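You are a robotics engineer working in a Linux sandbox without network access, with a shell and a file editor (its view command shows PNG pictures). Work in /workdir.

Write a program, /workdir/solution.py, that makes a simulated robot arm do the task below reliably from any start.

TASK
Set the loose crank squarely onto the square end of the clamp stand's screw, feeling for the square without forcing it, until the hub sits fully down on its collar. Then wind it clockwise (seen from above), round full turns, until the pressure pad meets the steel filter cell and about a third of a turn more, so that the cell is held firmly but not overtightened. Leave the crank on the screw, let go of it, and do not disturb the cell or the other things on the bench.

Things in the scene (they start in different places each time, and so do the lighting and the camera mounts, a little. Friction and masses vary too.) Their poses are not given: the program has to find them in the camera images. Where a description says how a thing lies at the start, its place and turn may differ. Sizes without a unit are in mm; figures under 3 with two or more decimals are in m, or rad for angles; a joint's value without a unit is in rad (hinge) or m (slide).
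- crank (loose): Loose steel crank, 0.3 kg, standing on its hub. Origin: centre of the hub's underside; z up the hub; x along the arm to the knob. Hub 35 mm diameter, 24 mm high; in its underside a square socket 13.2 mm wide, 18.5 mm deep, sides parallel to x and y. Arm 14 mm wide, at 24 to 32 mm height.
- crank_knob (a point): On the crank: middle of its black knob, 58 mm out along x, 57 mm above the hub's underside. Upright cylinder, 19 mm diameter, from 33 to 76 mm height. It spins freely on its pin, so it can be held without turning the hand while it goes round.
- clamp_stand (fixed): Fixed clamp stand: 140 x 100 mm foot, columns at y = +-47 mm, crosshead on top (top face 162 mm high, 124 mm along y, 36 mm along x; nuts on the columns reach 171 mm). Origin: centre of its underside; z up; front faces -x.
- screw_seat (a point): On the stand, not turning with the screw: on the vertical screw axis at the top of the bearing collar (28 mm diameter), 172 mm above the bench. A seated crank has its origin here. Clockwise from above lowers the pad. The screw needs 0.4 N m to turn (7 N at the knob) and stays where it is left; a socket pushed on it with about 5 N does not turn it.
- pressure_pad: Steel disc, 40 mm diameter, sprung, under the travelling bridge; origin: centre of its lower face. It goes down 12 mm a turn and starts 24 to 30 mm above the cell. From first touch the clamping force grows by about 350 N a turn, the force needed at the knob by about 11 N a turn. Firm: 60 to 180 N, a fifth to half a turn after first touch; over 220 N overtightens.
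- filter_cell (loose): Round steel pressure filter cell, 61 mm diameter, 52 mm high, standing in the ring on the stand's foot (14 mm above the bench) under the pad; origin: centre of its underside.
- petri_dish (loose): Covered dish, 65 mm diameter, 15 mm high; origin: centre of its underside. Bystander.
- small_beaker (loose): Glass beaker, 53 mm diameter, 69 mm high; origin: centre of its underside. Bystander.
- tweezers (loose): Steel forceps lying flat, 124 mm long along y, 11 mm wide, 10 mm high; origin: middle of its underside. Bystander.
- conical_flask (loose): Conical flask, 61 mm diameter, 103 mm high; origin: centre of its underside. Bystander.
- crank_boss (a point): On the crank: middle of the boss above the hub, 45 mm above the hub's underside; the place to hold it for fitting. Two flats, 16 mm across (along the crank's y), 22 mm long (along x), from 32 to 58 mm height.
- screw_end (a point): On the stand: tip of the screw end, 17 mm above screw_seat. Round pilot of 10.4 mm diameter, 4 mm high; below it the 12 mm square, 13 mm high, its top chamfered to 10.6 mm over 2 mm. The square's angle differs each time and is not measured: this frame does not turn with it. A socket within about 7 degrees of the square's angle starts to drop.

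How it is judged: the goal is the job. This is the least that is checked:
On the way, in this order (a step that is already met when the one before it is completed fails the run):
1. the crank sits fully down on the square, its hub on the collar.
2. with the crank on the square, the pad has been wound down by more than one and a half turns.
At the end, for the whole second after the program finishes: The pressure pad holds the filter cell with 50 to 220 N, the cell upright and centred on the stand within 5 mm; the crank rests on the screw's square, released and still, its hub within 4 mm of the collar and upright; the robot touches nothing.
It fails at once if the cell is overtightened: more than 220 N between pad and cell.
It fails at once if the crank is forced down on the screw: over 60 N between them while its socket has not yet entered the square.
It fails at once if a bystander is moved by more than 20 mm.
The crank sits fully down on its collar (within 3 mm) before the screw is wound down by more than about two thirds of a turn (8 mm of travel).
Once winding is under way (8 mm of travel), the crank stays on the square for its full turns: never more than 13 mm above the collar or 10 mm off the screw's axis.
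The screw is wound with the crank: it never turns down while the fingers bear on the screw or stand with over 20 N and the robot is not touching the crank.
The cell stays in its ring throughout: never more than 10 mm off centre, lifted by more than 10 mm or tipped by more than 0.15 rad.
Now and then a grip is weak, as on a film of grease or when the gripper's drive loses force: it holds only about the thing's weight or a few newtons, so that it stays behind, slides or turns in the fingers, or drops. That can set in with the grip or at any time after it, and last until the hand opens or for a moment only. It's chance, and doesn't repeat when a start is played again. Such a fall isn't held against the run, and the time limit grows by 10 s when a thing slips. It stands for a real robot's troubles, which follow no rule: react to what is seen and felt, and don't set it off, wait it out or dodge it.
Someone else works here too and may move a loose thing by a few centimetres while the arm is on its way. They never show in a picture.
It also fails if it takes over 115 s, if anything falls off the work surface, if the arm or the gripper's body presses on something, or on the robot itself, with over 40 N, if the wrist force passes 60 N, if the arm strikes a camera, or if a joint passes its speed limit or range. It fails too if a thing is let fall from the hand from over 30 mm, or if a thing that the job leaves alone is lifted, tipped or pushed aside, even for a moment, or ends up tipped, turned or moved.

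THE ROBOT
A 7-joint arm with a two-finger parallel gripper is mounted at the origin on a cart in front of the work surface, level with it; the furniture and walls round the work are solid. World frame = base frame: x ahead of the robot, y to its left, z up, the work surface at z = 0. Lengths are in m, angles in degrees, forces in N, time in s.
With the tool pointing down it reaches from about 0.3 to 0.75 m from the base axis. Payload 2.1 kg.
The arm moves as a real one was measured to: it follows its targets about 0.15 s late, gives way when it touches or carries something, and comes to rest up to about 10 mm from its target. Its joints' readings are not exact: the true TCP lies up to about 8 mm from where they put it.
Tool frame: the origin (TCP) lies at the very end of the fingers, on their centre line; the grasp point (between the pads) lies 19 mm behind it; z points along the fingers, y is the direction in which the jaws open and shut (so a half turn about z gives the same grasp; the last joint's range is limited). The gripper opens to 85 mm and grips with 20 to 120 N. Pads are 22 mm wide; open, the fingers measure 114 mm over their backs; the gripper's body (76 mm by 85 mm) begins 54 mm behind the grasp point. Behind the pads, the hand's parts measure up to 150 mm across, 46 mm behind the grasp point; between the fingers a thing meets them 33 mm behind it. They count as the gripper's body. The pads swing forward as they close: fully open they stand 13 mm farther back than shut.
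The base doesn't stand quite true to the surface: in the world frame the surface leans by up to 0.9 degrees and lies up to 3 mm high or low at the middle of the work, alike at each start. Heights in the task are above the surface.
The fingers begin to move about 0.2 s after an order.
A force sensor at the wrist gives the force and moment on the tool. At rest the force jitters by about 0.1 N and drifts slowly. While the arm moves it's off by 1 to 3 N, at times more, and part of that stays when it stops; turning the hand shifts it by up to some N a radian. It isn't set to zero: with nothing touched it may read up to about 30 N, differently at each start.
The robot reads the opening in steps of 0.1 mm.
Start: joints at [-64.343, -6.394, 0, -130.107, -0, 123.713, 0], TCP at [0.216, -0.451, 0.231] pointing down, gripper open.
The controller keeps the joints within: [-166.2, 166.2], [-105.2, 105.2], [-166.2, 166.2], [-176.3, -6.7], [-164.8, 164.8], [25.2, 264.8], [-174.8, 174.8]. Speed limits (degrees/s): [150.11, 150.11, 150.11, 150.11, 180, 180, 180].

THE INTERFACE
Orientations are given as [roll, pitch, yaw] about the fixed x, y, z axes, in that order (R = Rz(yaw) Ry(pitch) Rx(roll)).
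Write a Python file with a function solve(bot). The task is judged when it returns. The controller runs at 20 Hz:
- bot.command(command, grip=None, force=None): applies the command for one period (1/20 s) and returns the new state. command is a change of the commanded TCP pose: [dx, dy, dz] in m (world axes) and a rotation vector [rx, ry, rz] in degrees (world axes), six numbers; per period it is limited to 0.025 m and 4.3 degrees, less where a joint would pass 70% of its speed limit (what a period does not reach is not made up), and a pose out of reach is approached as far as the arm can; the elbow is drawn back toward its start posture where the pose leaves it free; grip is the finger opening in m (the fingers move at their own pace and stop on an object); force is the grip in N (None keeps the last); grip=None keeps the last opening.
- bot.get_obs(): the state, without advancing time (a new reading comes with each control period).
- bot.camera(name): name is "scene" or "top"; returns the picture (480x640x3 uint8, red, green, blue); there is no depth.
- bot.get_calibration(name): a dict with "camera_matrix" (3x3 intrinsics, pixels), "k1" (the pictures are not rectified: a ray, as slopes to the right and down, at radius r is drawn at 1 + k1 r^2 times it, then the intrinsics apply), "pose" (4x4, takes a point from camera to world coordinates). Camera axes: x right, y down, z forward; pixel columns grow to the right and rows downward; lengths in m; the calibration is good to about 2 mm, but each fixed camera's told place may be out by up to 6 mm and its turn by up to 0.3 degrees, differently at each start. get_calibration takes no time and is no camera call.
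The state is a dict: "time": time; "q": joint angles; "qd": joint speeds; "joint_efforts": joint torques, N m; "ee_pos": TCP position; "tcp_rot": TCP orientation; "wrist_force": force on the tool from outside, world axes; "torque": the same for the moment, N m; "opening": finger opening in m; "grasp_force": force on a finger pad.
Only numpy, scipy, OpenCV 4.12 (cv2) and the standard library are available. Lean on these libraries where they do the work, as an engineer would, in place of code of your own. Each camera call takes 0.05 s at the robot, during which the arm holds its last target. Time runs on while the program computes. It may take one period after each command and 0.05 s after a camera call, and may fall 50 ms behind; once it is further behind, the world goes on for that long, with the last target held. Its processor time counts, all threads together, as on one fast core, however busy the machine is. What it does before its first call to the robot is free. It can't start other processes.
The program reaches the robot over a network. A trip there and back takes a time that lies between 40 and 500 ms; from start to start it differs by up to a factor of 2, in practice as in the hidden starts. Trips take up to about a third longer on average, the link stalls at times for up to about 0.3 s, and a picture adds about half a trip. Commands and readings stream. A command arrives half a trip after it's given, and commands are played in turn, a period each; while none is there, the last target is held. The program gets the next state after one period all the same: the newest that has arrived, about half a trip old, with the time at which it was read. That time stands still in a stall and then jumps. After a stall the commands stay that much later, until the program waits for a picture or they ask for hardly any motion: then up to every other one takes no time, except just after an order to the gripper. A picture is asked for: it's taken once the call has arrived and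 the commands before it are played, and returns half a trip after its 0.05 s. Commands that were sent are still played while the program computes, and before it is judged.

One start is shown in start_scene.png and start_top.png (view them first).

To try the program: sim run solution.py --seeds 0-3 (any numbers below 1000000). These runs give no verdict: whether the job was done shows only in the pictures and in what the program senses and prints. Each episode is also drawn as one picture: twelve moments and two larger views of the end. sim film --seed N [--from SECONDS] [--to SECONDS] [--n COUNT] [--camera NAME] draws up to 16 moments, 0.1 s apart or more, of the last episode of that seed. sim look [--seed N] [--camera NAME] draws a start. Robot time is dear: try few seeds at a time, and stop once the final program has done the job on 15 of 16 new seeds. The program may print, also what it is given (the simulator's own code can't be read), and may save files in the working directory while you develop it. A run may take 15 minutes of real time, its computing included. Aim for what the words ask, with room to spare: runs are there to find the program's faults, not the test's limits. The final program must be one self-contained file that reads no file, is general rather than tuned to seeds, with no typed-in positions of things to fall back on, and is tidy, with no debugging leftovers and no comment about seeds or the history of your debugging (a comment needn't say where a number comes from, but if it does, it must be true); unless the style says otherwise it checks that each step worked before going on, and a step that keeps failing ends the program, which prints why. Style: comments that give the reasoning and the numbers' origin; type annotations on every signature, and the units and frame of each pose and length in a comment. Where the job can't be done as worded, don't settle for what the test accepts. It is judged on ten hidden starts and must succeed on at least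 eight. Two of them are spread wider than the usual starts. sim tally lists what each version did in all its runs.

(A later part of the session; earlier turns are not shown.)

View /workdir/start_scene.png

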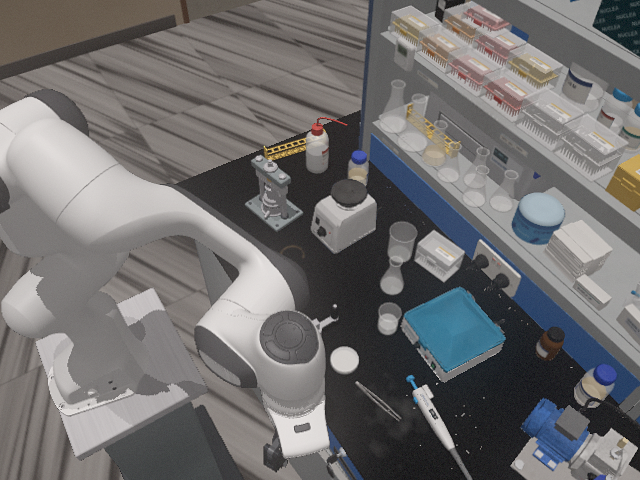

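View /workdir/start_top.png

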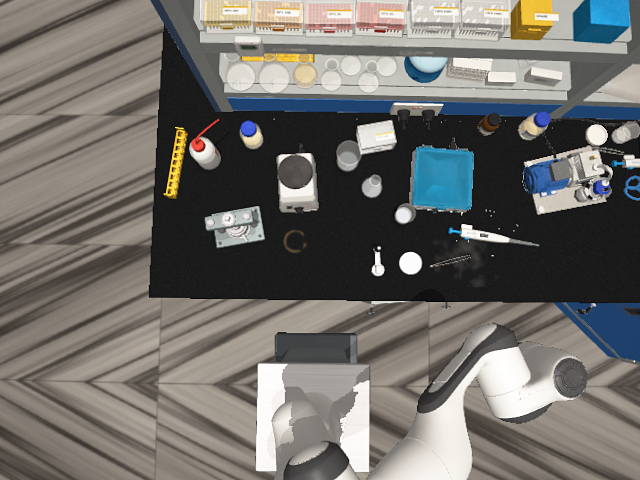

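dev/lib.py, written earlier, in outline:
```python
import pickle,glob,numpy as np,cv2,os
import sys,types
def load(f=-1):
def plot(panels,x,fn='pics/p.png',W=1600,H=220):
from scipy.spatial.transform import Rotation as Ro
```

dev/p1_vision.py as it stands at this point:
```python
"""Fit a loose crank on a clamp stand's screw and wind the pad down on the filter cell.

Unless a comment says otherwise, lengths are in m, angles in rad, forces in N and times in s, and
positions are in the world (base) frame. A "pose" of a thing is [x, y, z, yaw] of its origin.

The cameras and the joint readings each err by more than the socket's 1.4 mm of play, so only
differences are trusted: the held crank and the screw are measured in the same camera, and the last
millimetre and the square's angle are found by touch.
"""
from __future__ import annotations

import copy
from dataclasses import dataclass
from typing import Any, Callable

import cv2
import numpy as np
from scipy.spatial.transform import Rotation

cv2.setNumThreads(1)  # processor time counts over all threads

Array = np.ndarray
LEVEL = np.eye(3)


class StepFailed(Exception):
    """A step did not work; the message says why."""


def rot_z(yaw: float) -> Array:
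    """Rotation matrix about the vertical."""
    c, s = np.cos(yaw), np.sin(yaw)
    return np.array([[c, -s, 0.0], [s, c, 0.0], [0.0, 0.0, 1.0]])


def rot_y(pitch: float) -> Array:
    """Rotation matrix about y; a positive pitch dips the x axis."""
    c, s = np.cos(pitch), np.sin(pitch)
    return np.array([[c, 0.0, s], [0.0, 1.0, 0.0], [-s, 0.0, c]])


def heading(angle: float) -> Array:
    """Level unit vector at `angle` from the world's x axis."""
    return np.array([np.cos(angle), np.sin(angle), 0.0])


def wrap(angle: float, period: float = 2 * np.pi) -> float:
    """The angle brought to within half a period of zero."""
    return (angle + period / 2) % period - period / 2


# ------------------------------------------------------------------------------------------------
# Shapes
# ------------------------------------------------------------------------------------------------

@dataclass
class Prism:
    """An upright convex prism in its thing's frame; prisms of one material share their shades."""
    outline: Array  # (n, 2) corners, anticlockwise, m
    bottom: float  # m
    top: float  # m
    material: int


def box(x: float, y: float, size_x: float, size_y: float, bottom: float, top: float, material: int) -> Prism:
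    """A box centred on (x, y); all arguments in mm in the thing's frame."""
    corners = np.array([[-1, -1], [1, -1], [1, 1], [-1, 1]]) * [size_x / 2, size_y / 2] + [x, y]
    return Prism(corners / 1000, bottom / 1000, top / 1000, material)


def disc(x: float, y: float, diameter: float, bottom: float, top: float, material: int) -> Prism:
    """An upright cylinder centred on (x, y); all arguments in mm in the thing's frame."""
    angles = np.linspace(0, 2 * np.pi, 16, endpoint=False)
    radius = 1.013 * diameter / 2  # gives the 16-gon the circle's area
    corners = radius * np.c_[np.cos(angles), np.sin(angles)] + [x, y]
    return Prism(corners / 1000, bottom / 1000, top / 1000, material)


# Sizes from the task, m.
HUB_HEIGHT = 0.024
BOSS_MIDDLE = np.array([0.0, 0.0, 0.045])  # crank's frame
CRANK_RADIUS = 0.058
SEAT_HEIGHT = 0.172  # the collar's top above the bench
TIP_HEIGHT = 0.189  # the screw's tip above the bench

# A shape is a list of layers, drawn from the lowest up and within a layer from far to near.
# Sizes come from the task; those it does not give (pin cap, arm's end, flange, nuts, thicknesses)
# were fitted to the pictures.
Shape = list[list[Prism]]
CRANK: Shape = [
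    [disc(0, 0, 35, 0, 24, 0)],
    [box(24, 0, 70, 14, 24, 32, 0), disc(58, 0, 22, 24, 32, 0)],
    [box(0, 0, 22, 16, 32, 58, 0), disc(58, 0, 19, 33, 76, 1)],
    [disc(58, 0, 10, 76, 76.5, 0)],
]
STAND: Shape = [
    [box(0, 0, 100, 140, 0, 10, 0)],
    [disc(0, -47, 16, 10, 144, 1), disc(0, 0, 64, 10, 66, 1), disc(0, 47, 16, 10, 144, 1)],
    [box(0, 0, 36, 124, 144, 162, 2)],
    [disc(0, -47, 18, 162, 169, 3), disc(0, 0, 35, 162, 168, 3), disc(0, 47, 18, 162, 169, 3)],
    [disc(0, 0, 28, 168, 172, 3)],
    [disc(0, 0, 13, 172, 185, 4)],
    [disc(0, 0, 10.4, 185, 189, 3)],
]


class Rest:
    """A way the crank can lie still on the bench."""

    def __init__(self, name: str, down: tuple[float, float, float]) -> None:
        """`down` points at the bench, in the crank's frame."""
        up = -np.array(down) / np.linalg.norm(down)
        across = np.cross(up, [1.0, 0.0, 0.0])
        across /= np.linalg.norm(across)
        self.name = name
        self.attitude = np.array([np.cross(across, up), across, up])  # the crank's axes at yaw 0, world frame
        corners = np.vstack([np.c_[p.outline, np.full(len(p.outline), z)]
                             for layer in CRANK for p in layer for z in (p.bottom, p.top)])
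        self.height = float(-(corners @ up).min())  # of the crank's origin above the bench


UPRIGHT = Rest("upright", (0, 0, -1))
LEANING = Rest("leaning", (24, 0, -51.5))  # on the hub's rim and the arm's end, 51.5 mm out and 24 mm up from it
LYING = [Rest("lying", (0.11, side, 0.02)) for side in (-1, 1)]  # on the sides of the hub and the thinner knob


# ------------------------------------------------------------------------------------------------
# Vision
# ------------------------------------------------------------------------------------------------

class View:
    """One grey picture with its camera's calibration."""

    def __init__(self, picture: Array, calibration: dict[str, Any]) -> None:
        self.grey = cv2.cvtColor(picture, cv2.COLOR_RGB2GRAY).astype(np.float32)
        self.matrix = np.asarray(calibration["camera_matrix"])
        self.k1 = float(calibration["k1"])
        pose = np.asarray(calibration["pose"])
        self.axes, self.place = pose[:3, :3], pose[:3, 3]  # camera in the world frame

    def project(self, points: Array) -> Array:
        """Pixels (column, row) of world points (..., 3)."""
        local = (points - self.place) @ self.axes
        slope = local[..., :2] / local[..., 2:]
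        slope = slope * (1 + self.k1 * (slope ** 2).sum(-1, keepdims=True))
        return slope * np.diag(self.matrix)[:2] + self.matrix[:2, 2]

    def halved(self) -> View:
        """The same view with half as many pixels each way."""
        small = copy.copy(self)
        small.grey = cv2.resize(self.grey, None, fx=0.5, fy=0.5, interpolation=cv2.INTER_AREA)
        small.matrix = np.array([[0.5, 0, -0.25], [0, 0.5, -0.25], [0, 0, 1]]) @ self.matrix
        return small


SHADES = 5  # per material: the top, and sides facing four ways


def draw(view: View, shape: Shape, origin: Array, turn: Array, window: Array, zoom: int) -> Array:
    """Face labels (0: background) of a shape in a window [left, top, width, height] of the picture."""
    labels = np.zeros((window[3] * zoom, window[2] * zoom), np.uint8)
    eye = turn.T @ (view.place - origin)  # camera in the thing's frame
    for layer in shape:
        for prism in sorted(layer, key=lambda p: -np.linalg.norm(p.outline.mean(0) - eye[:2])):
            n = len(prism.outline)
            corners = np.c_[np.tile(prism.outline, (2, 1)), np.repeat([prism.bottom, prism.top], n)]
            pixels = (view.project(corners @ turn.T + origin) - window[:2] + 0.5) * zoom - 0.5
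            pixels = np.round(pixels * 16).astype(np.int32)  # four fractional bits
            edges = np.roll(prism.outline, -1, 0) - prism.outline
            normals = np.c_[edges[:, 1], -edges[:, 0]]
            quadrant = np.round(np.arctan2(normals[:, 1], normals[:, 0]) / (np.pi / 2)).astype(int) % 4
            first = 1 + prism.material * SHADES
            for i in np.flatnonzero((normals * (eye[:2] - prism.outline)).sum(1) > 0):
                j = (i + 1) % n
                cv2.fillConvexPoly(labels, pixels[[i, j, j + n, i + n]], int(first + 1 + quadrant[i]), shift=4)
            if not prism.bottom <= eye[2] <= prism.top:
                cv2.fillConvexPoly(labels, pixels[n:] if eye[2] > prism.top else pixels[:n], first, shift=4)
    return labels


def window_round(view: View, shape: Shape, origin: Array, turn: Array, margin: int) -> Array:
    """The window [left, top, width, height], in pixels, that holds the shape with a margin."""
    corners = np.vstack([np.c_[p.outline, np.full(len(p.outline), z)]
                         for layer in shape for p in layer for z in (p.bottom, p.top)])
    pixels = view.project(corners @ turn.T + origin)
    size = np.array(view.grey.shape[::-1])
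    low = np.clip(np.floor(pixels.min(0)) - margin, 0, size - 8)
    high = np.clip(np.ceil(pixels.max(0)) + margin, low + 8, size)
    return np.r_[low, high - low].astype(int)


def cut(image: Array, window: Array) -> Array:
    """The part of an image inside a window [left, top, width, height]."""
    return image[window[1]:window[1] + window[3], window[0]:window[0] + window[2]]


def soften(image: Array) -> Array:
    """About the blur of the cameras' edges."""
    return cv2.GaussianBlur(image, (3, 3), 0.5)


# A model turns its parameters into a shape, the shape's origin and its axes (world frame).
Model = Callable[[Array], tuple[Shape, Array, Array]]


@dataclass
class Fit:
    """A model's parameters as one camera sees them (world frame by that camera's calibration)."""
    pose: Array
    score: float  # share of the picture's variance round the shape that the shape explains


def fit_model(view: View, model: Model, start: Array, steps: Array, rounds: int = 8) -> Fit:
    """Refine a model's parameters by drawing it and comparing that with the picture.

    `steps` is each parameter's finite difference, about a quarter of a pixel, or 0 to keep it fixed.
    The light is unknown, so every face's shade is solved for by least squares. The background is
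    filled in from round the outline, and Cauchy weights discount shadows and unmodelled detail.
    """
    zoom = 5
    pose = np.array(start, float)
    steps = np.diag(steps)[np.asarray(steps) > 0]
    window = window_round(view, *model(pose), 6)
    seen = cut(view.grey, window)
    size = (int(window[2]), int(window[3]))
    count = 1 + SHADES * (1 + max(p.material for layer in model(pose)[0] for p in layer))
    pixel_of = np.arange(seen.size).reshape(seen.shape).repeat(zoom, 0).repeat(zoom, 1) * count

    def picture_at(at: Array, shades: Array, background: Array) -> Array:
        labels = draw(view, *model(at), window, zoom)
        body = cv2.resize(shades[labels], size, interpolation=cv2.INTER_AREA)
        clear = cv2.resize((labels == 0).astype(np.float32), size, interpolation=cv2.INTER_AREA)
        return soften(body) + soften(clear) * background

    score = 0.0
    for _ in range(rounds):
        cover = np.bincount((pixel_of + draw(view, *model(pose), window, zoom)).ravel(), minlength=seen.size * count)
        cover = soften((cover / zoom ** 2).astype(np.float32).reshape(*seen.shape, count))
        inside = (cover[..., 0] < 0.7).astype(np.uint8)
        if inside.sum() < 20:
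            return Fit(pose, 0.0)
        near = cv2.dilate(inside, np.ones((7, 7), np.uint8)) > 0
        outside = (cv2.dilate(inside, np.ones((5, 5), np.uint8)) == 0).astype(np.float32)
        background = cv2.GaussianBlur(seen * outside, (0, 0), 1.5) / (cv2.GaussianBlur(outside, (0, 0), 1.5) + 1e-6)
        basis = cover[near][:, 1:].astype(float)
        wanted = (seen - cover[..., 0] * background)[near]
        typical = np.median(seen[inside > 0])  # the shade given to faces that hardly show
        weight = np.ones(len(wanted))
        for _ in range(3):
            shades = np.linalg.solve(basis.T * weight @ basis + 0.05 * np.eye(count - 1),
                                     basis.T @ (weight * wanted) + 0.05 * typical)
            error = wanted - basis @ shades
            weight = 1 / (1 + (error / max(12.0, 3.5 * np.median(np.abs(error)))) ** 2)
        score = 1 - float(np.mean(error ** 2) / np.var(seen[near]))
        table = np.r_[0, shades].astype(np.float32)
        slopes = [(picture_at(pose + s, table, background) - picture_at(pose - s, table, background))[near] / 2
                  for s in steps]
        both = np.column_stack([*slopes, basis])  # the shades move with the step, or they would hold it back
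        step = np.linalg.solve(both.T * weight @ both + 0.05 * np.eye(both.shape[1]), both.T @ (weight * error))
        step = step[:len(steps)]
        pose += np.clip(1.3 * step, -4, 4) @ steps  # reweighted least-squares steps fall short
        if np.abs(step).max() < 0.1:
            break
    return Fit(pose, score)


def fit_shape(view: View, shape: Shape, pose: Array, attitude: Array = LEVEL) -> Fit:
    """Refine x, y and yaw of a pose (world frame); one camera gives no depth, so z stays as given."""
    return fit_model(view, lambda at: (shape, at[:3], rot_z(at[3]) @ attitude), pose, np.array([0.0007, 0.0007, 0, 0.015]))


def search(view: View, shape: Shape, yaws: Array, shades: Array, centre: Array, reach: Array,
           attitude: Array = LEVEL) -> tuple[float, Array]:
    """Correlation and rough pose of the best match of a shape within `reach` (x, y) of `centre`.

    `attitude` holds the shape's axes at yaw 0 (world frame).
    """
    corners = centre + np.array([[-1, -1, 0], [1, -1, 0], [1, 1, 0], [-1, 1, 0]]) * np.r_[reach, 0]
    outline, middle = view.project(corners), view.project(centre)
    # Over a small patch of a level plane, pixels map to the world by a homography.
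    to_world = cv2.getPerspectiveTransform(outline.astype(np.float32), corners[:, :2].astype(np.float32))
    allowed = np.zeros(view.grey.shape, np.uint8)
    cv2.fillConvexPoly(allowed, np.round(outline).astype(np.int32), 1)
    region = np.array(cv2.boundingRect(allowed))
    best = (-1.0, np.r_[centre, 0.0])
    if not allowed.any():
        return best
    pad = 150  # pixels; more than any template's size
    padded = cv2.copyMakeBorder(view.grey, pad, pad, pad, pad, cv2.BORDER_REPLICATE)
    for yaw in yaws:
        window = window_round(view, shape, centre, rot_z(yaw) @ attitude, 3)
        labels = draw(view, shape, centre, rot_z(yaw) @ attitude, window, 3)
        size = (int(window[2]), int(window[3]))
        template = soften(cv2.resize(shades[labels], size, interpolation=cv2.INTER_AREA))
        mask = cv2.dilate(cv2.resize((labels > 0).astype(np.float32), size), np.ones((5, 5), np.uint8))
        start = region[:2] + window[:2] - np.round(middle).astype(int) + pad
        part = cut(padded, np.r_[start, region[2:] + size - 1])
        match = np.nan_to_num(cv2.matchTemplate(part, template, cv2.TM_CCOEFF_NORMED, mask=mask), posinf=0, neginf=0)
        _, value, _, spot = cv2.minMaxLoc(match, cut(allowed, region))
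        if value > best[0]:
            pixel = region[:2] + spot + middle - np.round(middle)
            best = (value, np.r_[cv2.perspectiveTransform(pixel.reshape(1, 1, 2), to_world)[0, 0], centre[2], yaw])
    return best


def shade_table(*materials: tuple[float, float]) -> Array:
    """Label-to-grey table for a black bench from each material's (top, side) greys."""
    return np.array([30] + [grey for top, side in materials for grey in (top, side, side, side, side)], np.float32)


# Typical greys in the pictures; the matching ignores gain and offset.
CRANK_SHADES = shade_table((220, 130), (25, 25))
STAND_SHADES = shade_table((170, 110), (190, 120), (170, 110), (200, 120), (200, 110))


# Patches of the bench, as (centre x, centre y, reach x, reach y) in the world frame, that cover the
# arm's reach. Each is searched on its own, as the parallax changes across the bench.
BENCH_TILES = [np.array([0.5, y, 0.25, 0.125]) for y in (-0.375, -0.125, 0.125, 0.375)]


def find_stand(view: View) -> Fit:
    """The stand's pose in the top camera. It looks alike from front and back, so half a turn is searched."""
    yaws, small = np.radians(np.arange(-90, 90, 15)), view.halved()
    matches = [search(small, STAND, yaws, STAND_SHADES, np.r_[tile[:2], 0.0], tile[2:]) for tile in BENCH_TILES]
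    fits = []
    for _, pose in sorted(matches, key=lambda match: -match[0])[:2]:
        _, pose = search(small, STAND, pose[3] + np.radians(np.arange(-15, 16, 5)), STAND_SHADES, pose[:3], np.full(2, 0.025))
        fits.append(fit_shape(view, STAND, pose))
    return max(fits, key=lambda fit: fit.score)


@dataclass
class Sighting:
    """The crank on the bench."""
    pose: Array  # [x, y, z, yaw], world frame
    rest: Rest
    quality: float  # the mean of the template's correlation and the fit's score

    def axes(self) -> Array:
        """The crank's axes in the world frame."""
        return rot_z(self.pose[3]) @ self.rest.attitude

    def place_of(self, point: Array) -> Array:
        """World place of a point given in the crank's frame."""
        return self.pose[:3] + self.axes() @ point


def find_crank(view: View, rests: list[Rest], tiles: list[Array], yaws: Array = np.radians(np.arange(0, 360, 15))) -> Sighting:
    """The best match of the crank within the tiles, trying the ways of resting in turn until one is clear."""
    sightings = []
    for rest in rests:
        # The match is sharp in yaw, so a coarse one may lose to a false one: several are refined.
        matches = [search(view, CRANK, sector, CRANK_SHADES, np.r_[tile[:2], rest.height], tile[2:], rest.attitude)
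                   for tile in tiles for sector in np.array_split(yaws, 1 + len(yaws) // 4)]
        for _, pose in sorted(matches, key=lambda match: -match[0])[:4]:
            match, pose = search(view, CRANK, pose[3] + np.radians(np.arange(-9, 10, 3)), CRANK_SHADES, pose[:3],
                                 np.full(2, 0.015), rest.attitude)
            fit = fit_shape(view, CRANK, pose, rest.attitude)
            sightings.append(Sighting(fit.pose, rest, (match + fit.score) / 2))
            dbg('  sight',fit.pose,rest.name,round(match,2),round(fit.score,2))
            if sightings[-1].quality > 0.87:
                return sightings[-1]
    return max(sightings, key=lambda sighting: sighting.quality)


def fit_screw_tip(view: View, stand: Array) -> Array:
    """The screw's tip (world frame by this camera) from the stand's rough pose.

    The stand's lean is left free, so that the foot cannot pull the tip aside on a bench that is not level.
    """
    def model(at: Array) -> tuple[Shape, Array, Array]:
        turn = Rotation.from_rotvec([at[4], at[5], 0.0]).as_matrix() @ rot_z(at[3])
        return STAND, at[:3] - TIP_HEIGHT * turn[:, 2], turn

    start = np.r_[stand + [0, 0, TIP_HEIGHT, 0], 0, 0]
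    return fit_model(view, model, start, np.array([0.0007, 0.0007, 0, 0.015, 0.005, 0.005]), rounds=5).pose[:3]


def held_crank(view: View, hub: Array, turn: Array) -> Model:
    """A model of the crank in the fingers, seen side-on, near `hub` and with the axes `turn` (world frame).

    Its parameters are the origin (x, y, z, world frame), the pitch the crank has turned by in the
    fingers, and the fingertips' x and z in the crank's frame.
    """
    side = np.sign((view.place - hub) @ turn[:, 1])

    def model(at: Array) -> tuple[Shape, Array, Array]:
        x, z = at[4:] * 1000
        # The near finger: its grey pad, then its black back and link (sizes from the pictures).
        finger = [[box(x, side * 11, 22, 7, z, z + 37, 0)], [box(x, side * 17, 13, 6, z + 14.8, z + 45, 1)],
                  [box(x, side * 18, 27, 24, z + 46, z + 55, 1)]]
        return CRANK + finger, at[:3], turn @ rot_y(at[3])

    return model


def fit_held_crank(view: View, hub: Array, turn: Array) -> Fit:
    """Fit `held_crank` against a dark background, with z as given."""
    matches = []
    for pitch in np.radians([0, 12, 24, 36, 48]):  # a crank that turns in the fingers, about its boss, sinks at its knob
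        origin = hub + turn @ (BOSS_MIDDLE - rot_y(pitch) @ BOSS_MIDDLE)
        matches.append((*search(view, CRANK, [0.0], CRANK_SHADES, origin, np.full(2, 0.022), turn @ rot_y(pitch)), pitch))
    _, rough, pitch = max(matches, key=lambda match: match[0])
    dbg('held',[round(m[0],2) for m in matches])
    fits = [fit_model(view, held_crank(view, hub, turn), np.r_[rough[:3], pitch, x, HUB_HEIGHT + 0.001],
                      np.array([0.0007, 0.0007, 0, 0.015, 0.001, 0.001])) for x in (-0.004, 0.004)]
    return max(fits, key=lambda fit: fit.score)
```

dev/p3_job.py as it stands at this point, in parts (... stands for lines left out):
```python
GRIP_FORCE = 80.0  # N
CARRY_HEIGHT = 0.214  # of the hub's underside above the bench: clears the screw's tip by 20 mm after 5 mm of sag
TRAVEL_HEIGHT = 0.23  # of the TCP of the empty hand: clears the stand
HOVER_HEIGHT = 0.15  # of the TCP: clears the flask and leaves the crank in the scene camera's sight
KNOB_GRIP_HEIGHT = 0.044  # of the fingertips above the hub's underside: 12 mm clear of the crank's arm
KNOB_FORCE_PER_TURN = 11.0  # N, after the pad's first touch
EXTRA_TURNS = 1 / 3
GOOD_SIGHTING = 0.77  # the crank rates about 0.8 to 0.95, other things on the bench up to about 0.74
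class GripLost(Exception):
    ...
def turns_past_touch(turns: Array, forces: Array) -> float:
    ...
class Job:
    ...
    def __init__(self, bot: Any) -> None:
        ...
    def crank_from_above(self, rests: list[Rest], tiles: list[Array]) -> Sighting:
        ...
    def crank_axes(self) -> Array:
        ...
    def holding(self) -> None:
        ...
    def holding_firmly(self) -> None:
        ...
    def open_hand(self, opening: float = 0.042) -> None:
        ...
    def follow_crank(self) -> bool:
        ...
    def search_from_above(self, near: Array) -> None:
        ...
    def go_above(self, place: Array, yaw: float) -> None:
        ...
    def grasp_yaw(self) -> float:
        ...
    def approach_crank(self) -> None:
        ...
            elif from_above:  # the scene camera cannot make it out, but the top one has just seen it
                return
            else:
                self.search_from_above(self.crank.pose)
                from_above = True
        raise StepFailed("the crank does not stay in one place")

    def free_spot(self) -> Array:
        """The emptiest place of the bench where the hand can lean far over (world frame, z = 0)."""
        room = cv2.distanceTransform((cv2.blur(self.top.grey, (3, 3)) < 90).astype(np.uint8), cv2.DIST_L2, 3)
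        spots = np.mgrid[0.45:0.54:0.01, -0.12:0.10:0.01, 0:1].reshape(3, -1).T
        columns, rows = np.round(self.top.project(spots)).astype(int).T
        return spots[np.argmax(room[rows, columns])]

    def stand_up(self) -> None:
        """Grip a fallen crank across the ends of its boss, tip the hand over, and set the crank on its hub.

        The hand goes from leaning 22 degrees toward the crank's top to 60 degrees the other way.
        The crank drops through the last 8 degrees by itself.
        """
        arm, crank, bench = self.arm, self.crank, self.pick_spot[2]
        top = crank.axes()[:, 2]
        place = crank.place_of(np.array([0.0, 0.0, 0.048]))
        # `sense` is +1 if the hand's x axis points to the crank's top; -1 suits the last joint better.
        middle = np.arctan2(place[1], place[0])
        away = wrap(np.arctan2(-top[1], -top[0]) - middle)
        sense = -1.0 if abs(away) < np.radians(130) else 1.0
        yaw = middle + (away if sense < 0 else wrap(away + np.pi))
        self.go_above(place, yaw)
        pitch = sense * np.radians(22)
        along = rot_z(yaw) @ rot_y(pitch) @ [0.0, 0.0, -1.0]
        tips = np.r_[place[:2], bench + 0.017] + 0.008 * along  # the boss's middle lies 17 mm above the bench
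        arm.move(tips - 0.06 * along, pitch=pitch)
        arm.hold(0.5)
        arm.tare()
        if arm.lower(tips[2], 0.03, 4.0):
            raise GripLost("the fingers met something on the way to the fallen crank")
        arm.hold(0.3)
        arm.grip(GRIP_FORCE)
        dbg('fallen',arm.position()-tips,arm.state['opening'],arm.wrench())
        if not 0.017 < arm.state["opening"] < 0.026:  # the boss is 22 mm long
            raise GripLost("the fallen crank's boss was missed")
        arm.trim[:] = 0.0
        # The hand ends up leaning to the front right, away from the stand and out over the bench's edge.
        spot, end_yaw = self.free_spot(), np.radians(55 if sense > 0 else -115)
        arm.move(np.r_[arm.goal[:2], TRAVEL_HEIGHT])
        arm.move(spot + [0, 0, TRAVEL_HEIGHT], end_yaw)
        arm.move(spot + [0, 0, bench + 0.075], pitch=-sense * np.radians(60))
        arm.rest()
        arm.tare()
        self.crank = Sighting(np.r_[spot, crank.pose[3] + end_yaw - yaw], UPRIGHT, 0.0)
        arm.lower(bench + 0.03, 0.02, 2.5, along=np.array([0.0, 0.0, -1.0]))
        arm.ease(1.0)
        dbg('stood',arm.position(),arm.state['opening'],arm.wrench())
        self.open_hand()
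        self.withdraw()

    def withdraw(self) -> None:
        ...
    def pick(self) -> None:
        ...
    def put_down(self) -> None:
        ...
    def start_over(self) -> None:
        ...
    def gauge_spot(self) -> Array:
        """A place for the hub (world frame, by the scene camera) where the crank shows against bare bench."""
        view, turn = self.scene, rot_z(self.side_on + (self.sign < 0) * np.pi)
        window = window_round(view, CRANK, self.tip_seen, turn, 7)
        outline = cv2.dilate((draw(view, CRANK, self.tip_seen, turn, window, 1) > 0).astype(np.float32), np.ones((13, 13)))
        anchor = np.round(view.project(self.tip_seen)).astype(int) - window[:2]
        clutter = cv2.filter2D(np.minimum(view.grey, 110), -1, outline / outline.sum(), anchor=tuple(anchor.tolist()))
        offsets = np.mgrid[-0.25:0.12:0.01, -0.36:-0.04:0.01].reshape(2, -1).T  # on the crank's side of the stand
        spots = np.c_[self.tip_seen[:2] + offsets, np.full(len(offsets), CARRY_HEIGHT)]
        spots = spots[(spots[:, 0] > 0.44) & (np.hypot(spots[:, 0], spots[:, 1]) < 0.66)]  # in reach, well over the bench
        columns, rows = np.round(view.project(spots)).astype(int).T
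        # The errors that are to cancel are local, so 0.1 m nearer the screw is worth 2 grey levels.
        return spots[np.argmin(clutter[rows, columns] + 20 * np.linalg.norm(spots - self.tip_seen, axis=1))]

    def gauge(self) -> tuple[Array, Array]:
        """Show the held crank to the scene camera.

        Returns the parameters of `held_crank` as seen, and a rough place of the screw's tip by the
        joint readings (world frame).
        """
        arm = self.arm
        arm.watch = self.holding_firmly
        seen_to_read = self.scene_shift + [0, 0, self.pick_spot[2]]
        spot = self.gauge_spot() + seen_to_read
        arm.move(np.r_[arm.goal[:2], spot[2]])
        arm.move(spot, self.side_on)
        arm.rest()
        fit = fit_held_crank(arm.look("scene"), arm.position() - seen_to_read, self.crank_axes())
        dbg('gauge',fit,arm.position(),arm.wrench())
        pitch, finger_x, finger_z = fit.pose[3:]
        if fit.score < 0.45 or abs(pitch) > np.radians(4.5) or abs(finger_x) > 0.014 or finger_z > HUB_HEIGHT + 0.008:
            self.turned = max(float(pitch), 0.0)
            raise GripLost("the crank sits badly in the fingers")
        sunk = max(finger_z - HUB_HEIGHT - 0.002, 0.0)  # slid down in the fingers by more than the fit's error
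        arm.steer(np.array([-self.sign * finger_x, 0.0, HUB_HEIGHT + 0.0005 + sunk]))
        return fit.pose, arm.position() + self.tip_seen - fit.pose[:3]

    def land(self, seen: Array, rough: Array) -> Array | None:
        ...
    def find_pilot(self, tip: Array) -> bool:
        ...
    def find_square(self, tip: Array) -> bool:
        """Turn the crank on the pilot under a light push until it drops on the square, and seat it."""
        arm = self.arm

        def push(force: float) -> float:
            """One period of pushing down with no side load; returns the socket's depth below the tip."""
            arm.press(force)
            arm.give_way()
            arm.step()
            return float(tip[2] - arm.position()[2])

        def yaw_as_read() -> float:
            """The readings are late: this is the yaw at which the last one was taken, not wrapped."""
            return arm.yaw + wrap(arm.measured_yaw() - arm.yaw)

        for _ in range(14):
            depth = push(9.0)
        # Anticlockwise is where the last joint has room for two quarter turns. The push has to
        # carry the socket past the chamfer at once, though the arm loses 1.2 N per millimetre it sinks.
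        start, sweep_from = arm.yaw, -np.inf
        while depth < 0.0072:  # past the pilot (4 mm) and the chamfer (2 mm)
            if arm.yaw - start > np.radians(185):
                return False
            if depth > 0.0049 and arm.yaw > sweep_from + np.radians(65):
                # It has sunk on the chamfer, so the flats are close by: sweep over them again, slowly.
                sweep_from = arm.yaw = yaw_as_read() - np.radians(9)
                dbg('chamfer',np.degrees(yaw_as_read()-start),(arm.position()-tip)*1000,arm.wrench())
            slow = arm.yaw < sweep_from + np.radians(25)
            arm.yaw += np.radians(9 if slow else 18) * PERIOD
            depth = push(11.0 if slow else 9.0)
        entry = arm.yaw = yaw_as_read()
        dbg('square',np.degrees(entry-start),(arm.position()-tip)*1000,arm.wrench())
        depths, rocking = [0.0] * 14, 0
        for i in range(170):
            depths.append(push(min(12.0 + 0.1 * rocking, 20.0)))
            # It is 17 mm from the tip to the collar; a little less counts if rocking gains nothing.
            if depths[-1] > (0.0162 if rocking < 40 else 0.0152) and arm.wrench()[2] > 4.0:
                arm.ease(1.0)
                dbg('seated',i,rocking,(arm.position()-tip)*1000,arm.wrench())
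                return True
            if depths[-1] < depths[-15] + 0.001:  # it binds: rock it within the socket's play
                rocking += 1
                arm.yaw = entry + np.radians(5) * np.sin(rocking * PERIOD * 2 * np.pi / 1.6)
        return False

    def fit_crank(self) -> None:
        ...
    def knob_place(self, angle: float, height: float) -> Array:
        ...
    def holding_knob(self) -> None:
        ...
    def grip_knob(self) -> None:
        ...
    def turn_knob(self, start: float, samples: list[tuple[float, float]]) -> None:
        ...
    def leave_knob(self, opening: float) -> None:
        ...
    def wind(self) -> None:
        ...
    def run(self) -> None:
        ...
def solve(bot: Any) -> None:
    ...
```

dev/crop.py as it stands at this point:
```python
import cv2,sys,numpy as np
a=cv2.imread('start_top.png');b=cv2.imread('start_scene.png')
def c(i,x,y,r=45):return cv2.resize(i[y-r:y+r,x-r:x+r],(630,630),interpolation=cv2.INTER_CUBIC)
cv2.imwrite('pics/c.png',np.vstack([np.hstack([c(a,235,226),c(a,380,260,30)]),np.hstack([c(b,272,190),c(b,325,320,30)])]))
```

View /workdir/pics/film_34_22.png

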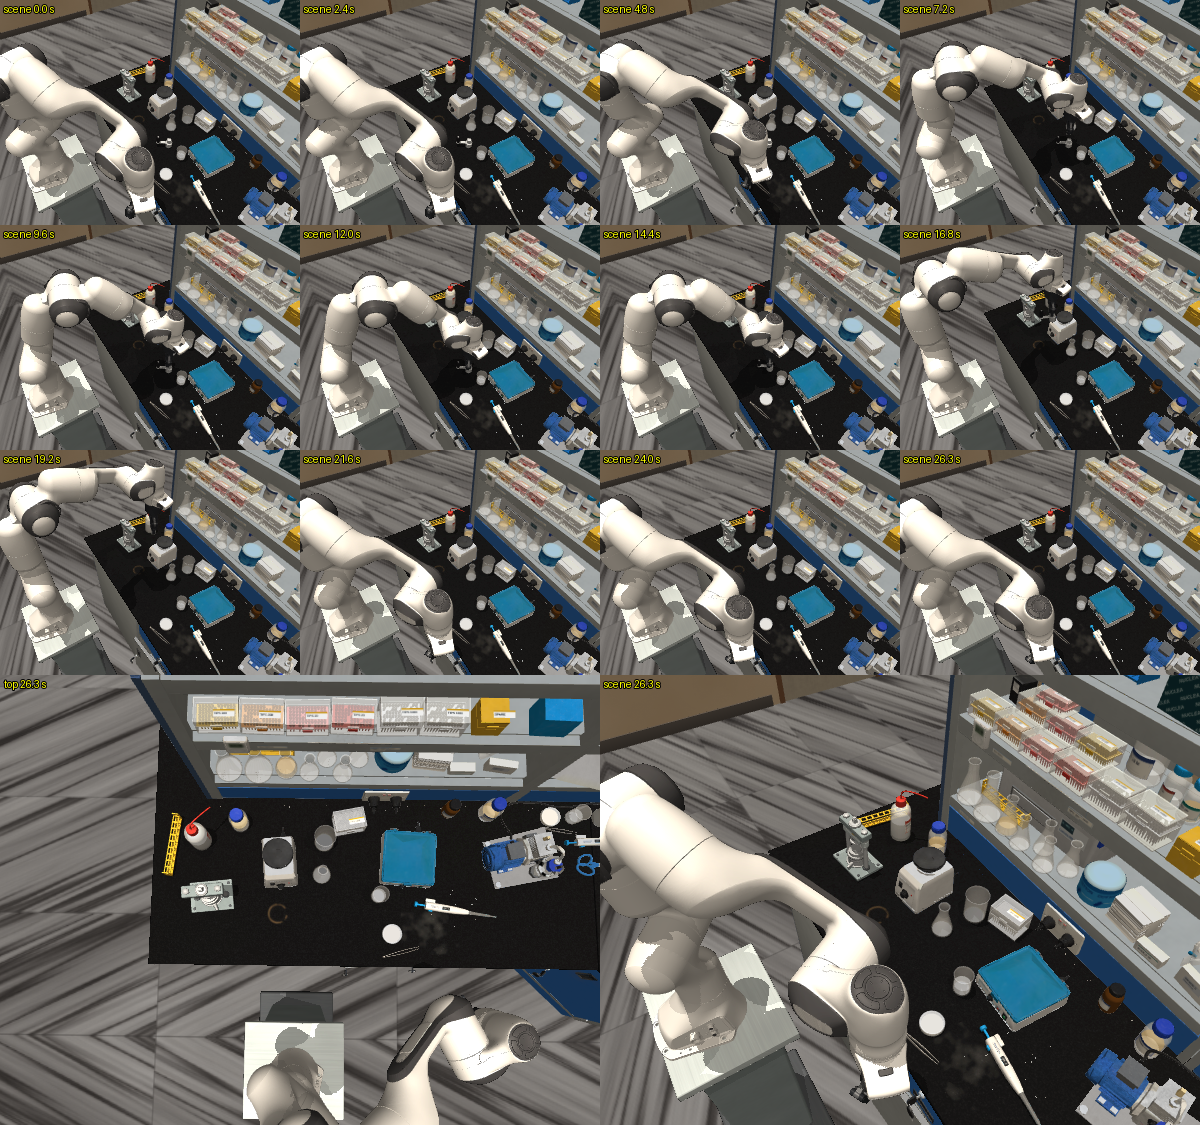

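```bash
cd /workdir; python3 - <<'E'
s=open('dev/p1_vision.py').read()
s=s.replace('''    def halved(''','''    def sample(self, image: Array, points: Array) -> Array:
        """The values of an image of this view's size where world points (n, 3) appear."""
        columns, rows = np.round(self.project(points)).astype(int).T
        return image[np.clip(rows, 0, image.shape[0] - 1), np.clip(columns, 0, image.shape[1] - 1)]

    def halved(''')
open('dev/p1_vision.py','w').write(s)
s=open('dev/p3_job.py').read()
a=s.index("    def free_spot(");b=s.index("    def stand_up(")
s=s[:a]+'''    def room(self, spots: Array) -> Array:
        """How far the bare black bench extends round each of the world places (n, 3), by the top picture."""
        pixels = cv2.distanceTransform((cv2.blur(self.top.grey, (3, 3)) < 90).astype(np.uint8), cv2.DIST_L2, 3)
        return self.top.sample(pixels, spots * [1, 1, 0]) * self.top.place[2] / self.top.matrix[0, 0]

'''+s[b:]
s=s.replace('''        spot, end_yaw = self.free_spot(), np.radians(55 if sense > 0 else -115)
''','''        spots = np.mgrid[0.45:0.54:0.01, -0.12:0.10:0.01, 0:1].reshape(3, -1).T  # where the joints allow that
        spot, end_yaw = spots[np.argmax(self.room(spots))], np.radians(55 if sense > 0 else -115)
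''')
a=s.index("        offsets = np.mgrid[");b=s.index("    def gauge(self)")
s=s[:a]+'''        offsets = np.mgrid[-0.25:0.15:0.01, -0.45:-0.04:0.01].reshape(2, -1).T  # on the crank's side of the stand
        spots = np.c_[self.tip_seen[:2] + offsets, np.full(len(offsets), CARRY_HEIGHT)]
        spots = spots[(spots[:, 0] > 0.38) & (np.hypot(spots[:, 0], spots[:, 1]) < 0.66)]  # within easy reach
        # Costs in grey levels. The errors that are to cancel are local, so nearer the screw is better,
        # and if the crank falls it should have 90 mm of bare bench all round.
        cost = (view.sample(clutter, spots) + 20 * np.linalg.norm(spots - self.tip_seen, axis=1)
                + 400 * np.maximum(0.09 - self.room(spots), 0))
        return spots[np.argmin(cost)]

'''+s[b:]
s=s.replace('''        start, sweep_from = arm.yaw, -np.inf
''','''        start, sweep_from, on_pilot = arm.yaw, -np.inf, 0.0046
''').replace('''            if depth > 0.0049 and arm.yaw''','''            on_pilot = min(on_pilot, depth)
            if depth > max(on_pilot + 0.0008, 0.0049) and arm.yaw''')
open('dev/p3_job.py','w').write(s)
E
cat > dev/a11.py <<'E'
import sys;sys.path.insert(0,'dev')
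from lib import *
dbg=lambda *a:None
exec(''.join(open(f'dev/{n}.py').read() for n in('p1_vision','p2_arm','p3_job')))
ims=[];seen=set()
for f in sorted(glob.glob('data/r23[345]*')):
    if f.split('_')[1] in seen:continue
    seen.add(f.split('_')[1]);d=load(f);j=Job.__new__(Job);j.top=View(d['pics'][0][3],d['cal']['top']);j.scene=View(d['pics'][1][3],d['cal']['scene']);j.tip_seen=[a for k,a in d['notes'] if a[0]=='survey'][0][3]
    s_=j.tip_seen-j.scene.place;j.side_on=wrap(np.arctan2(s_[1],s_[0])+np.pi/2,np.pi);im=d['pics'][1][3][...,::-1].copy()
    for j.sign,c in((1,(0,0,255)),(-1,(0,255,0))):
        s=j.gauge_spot();print(s[:2],j.room(s[None]),end=' ');L=draw(j.scene,CRANK,s,rot_z(j.side_on+(j.sign<0)*np.pi),np.array([0,0,640,480]),1);im[L>0]=im[L>0]//2+np.array(c)//2
    print(j.tip_seen);ims.append(cv2.resize(im[120:320,190:390],(320,320)))
ims=ims[:18];cv2.imwrite('pics/c.png',np.vstack([np.hstack(ims[i:i+6]) for i in(0,6,12)]))
E
python3 dev/a11.py
```

View /workdir/pics/c.png

```text
[ 0.522 -0.189] [0.081] [0.532 0.071] [0.04] [0.452 0.161 0.189]
[0.48  0.021] [0.106] [ 0.45  -0.069] [0.112] [0.52  0.291 0.189]
[0.467 0.053] [0.096] [0.497 0.003] [0.085] [0.457 0.213 0.189]
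[0.439 0.009] [0.09] [ 0.479 -0.041] [0.09] [0.439 0.249 0.189]
[0.496 0.048] [0.089] [0.386 0.118] [0.056] [0.496 0.208 0.189]
[ 0.422 -0.045] [0.089] [ 0.422 -0.075] [0.089] [0.512 0.265 0.189]
[0.497 0.043] [0.083] [0.407 0.113] [0.08] [0.517 0.223 0.189]
[0.476 0.109] [0.108] [0.506 0.119] [0.085] [0.456 0.309 0.189]
[0.42  0.142] [0.094] [0.44  0.112] [0.108] [0.62  0.222 0.189]
[0.502 0.056] [0.086] [0.422 0.136] [0.086] [0.532 0.266 0.189]
[0.497 0.04 ] [0.095] [ 0.447 -0.08 ] [0.108] [0.517 0.27  0.189]
[ 0.433 -0.014] [0.098] [0.423 0.106] [0.09] [0.613 0.306 0.189]
[0.496 0.035] [0.089] [ 0.436 -0.125] [0.086] [0.516 0.285 0.189]
[0.481 0.098] [0.094] [0.481 0.108] [0.097] [0.401 0.348 0.189]
[0.406 0.174] [0.079] [0.416 0.164] [0.09] [0.586 0.294 0.189]
[0.493 0.105] [0.095] [0.503 0.065] [0.09] [0.463 0.315 0.189]
[ 0.426 -0.029] [0.095] [0.406 0.121] [0.078] [0.546 0.271 0.189]
[0.42  0.155] [0.089] [0.43  0.115] [0.094] [0.59  0.265 0.189]
```

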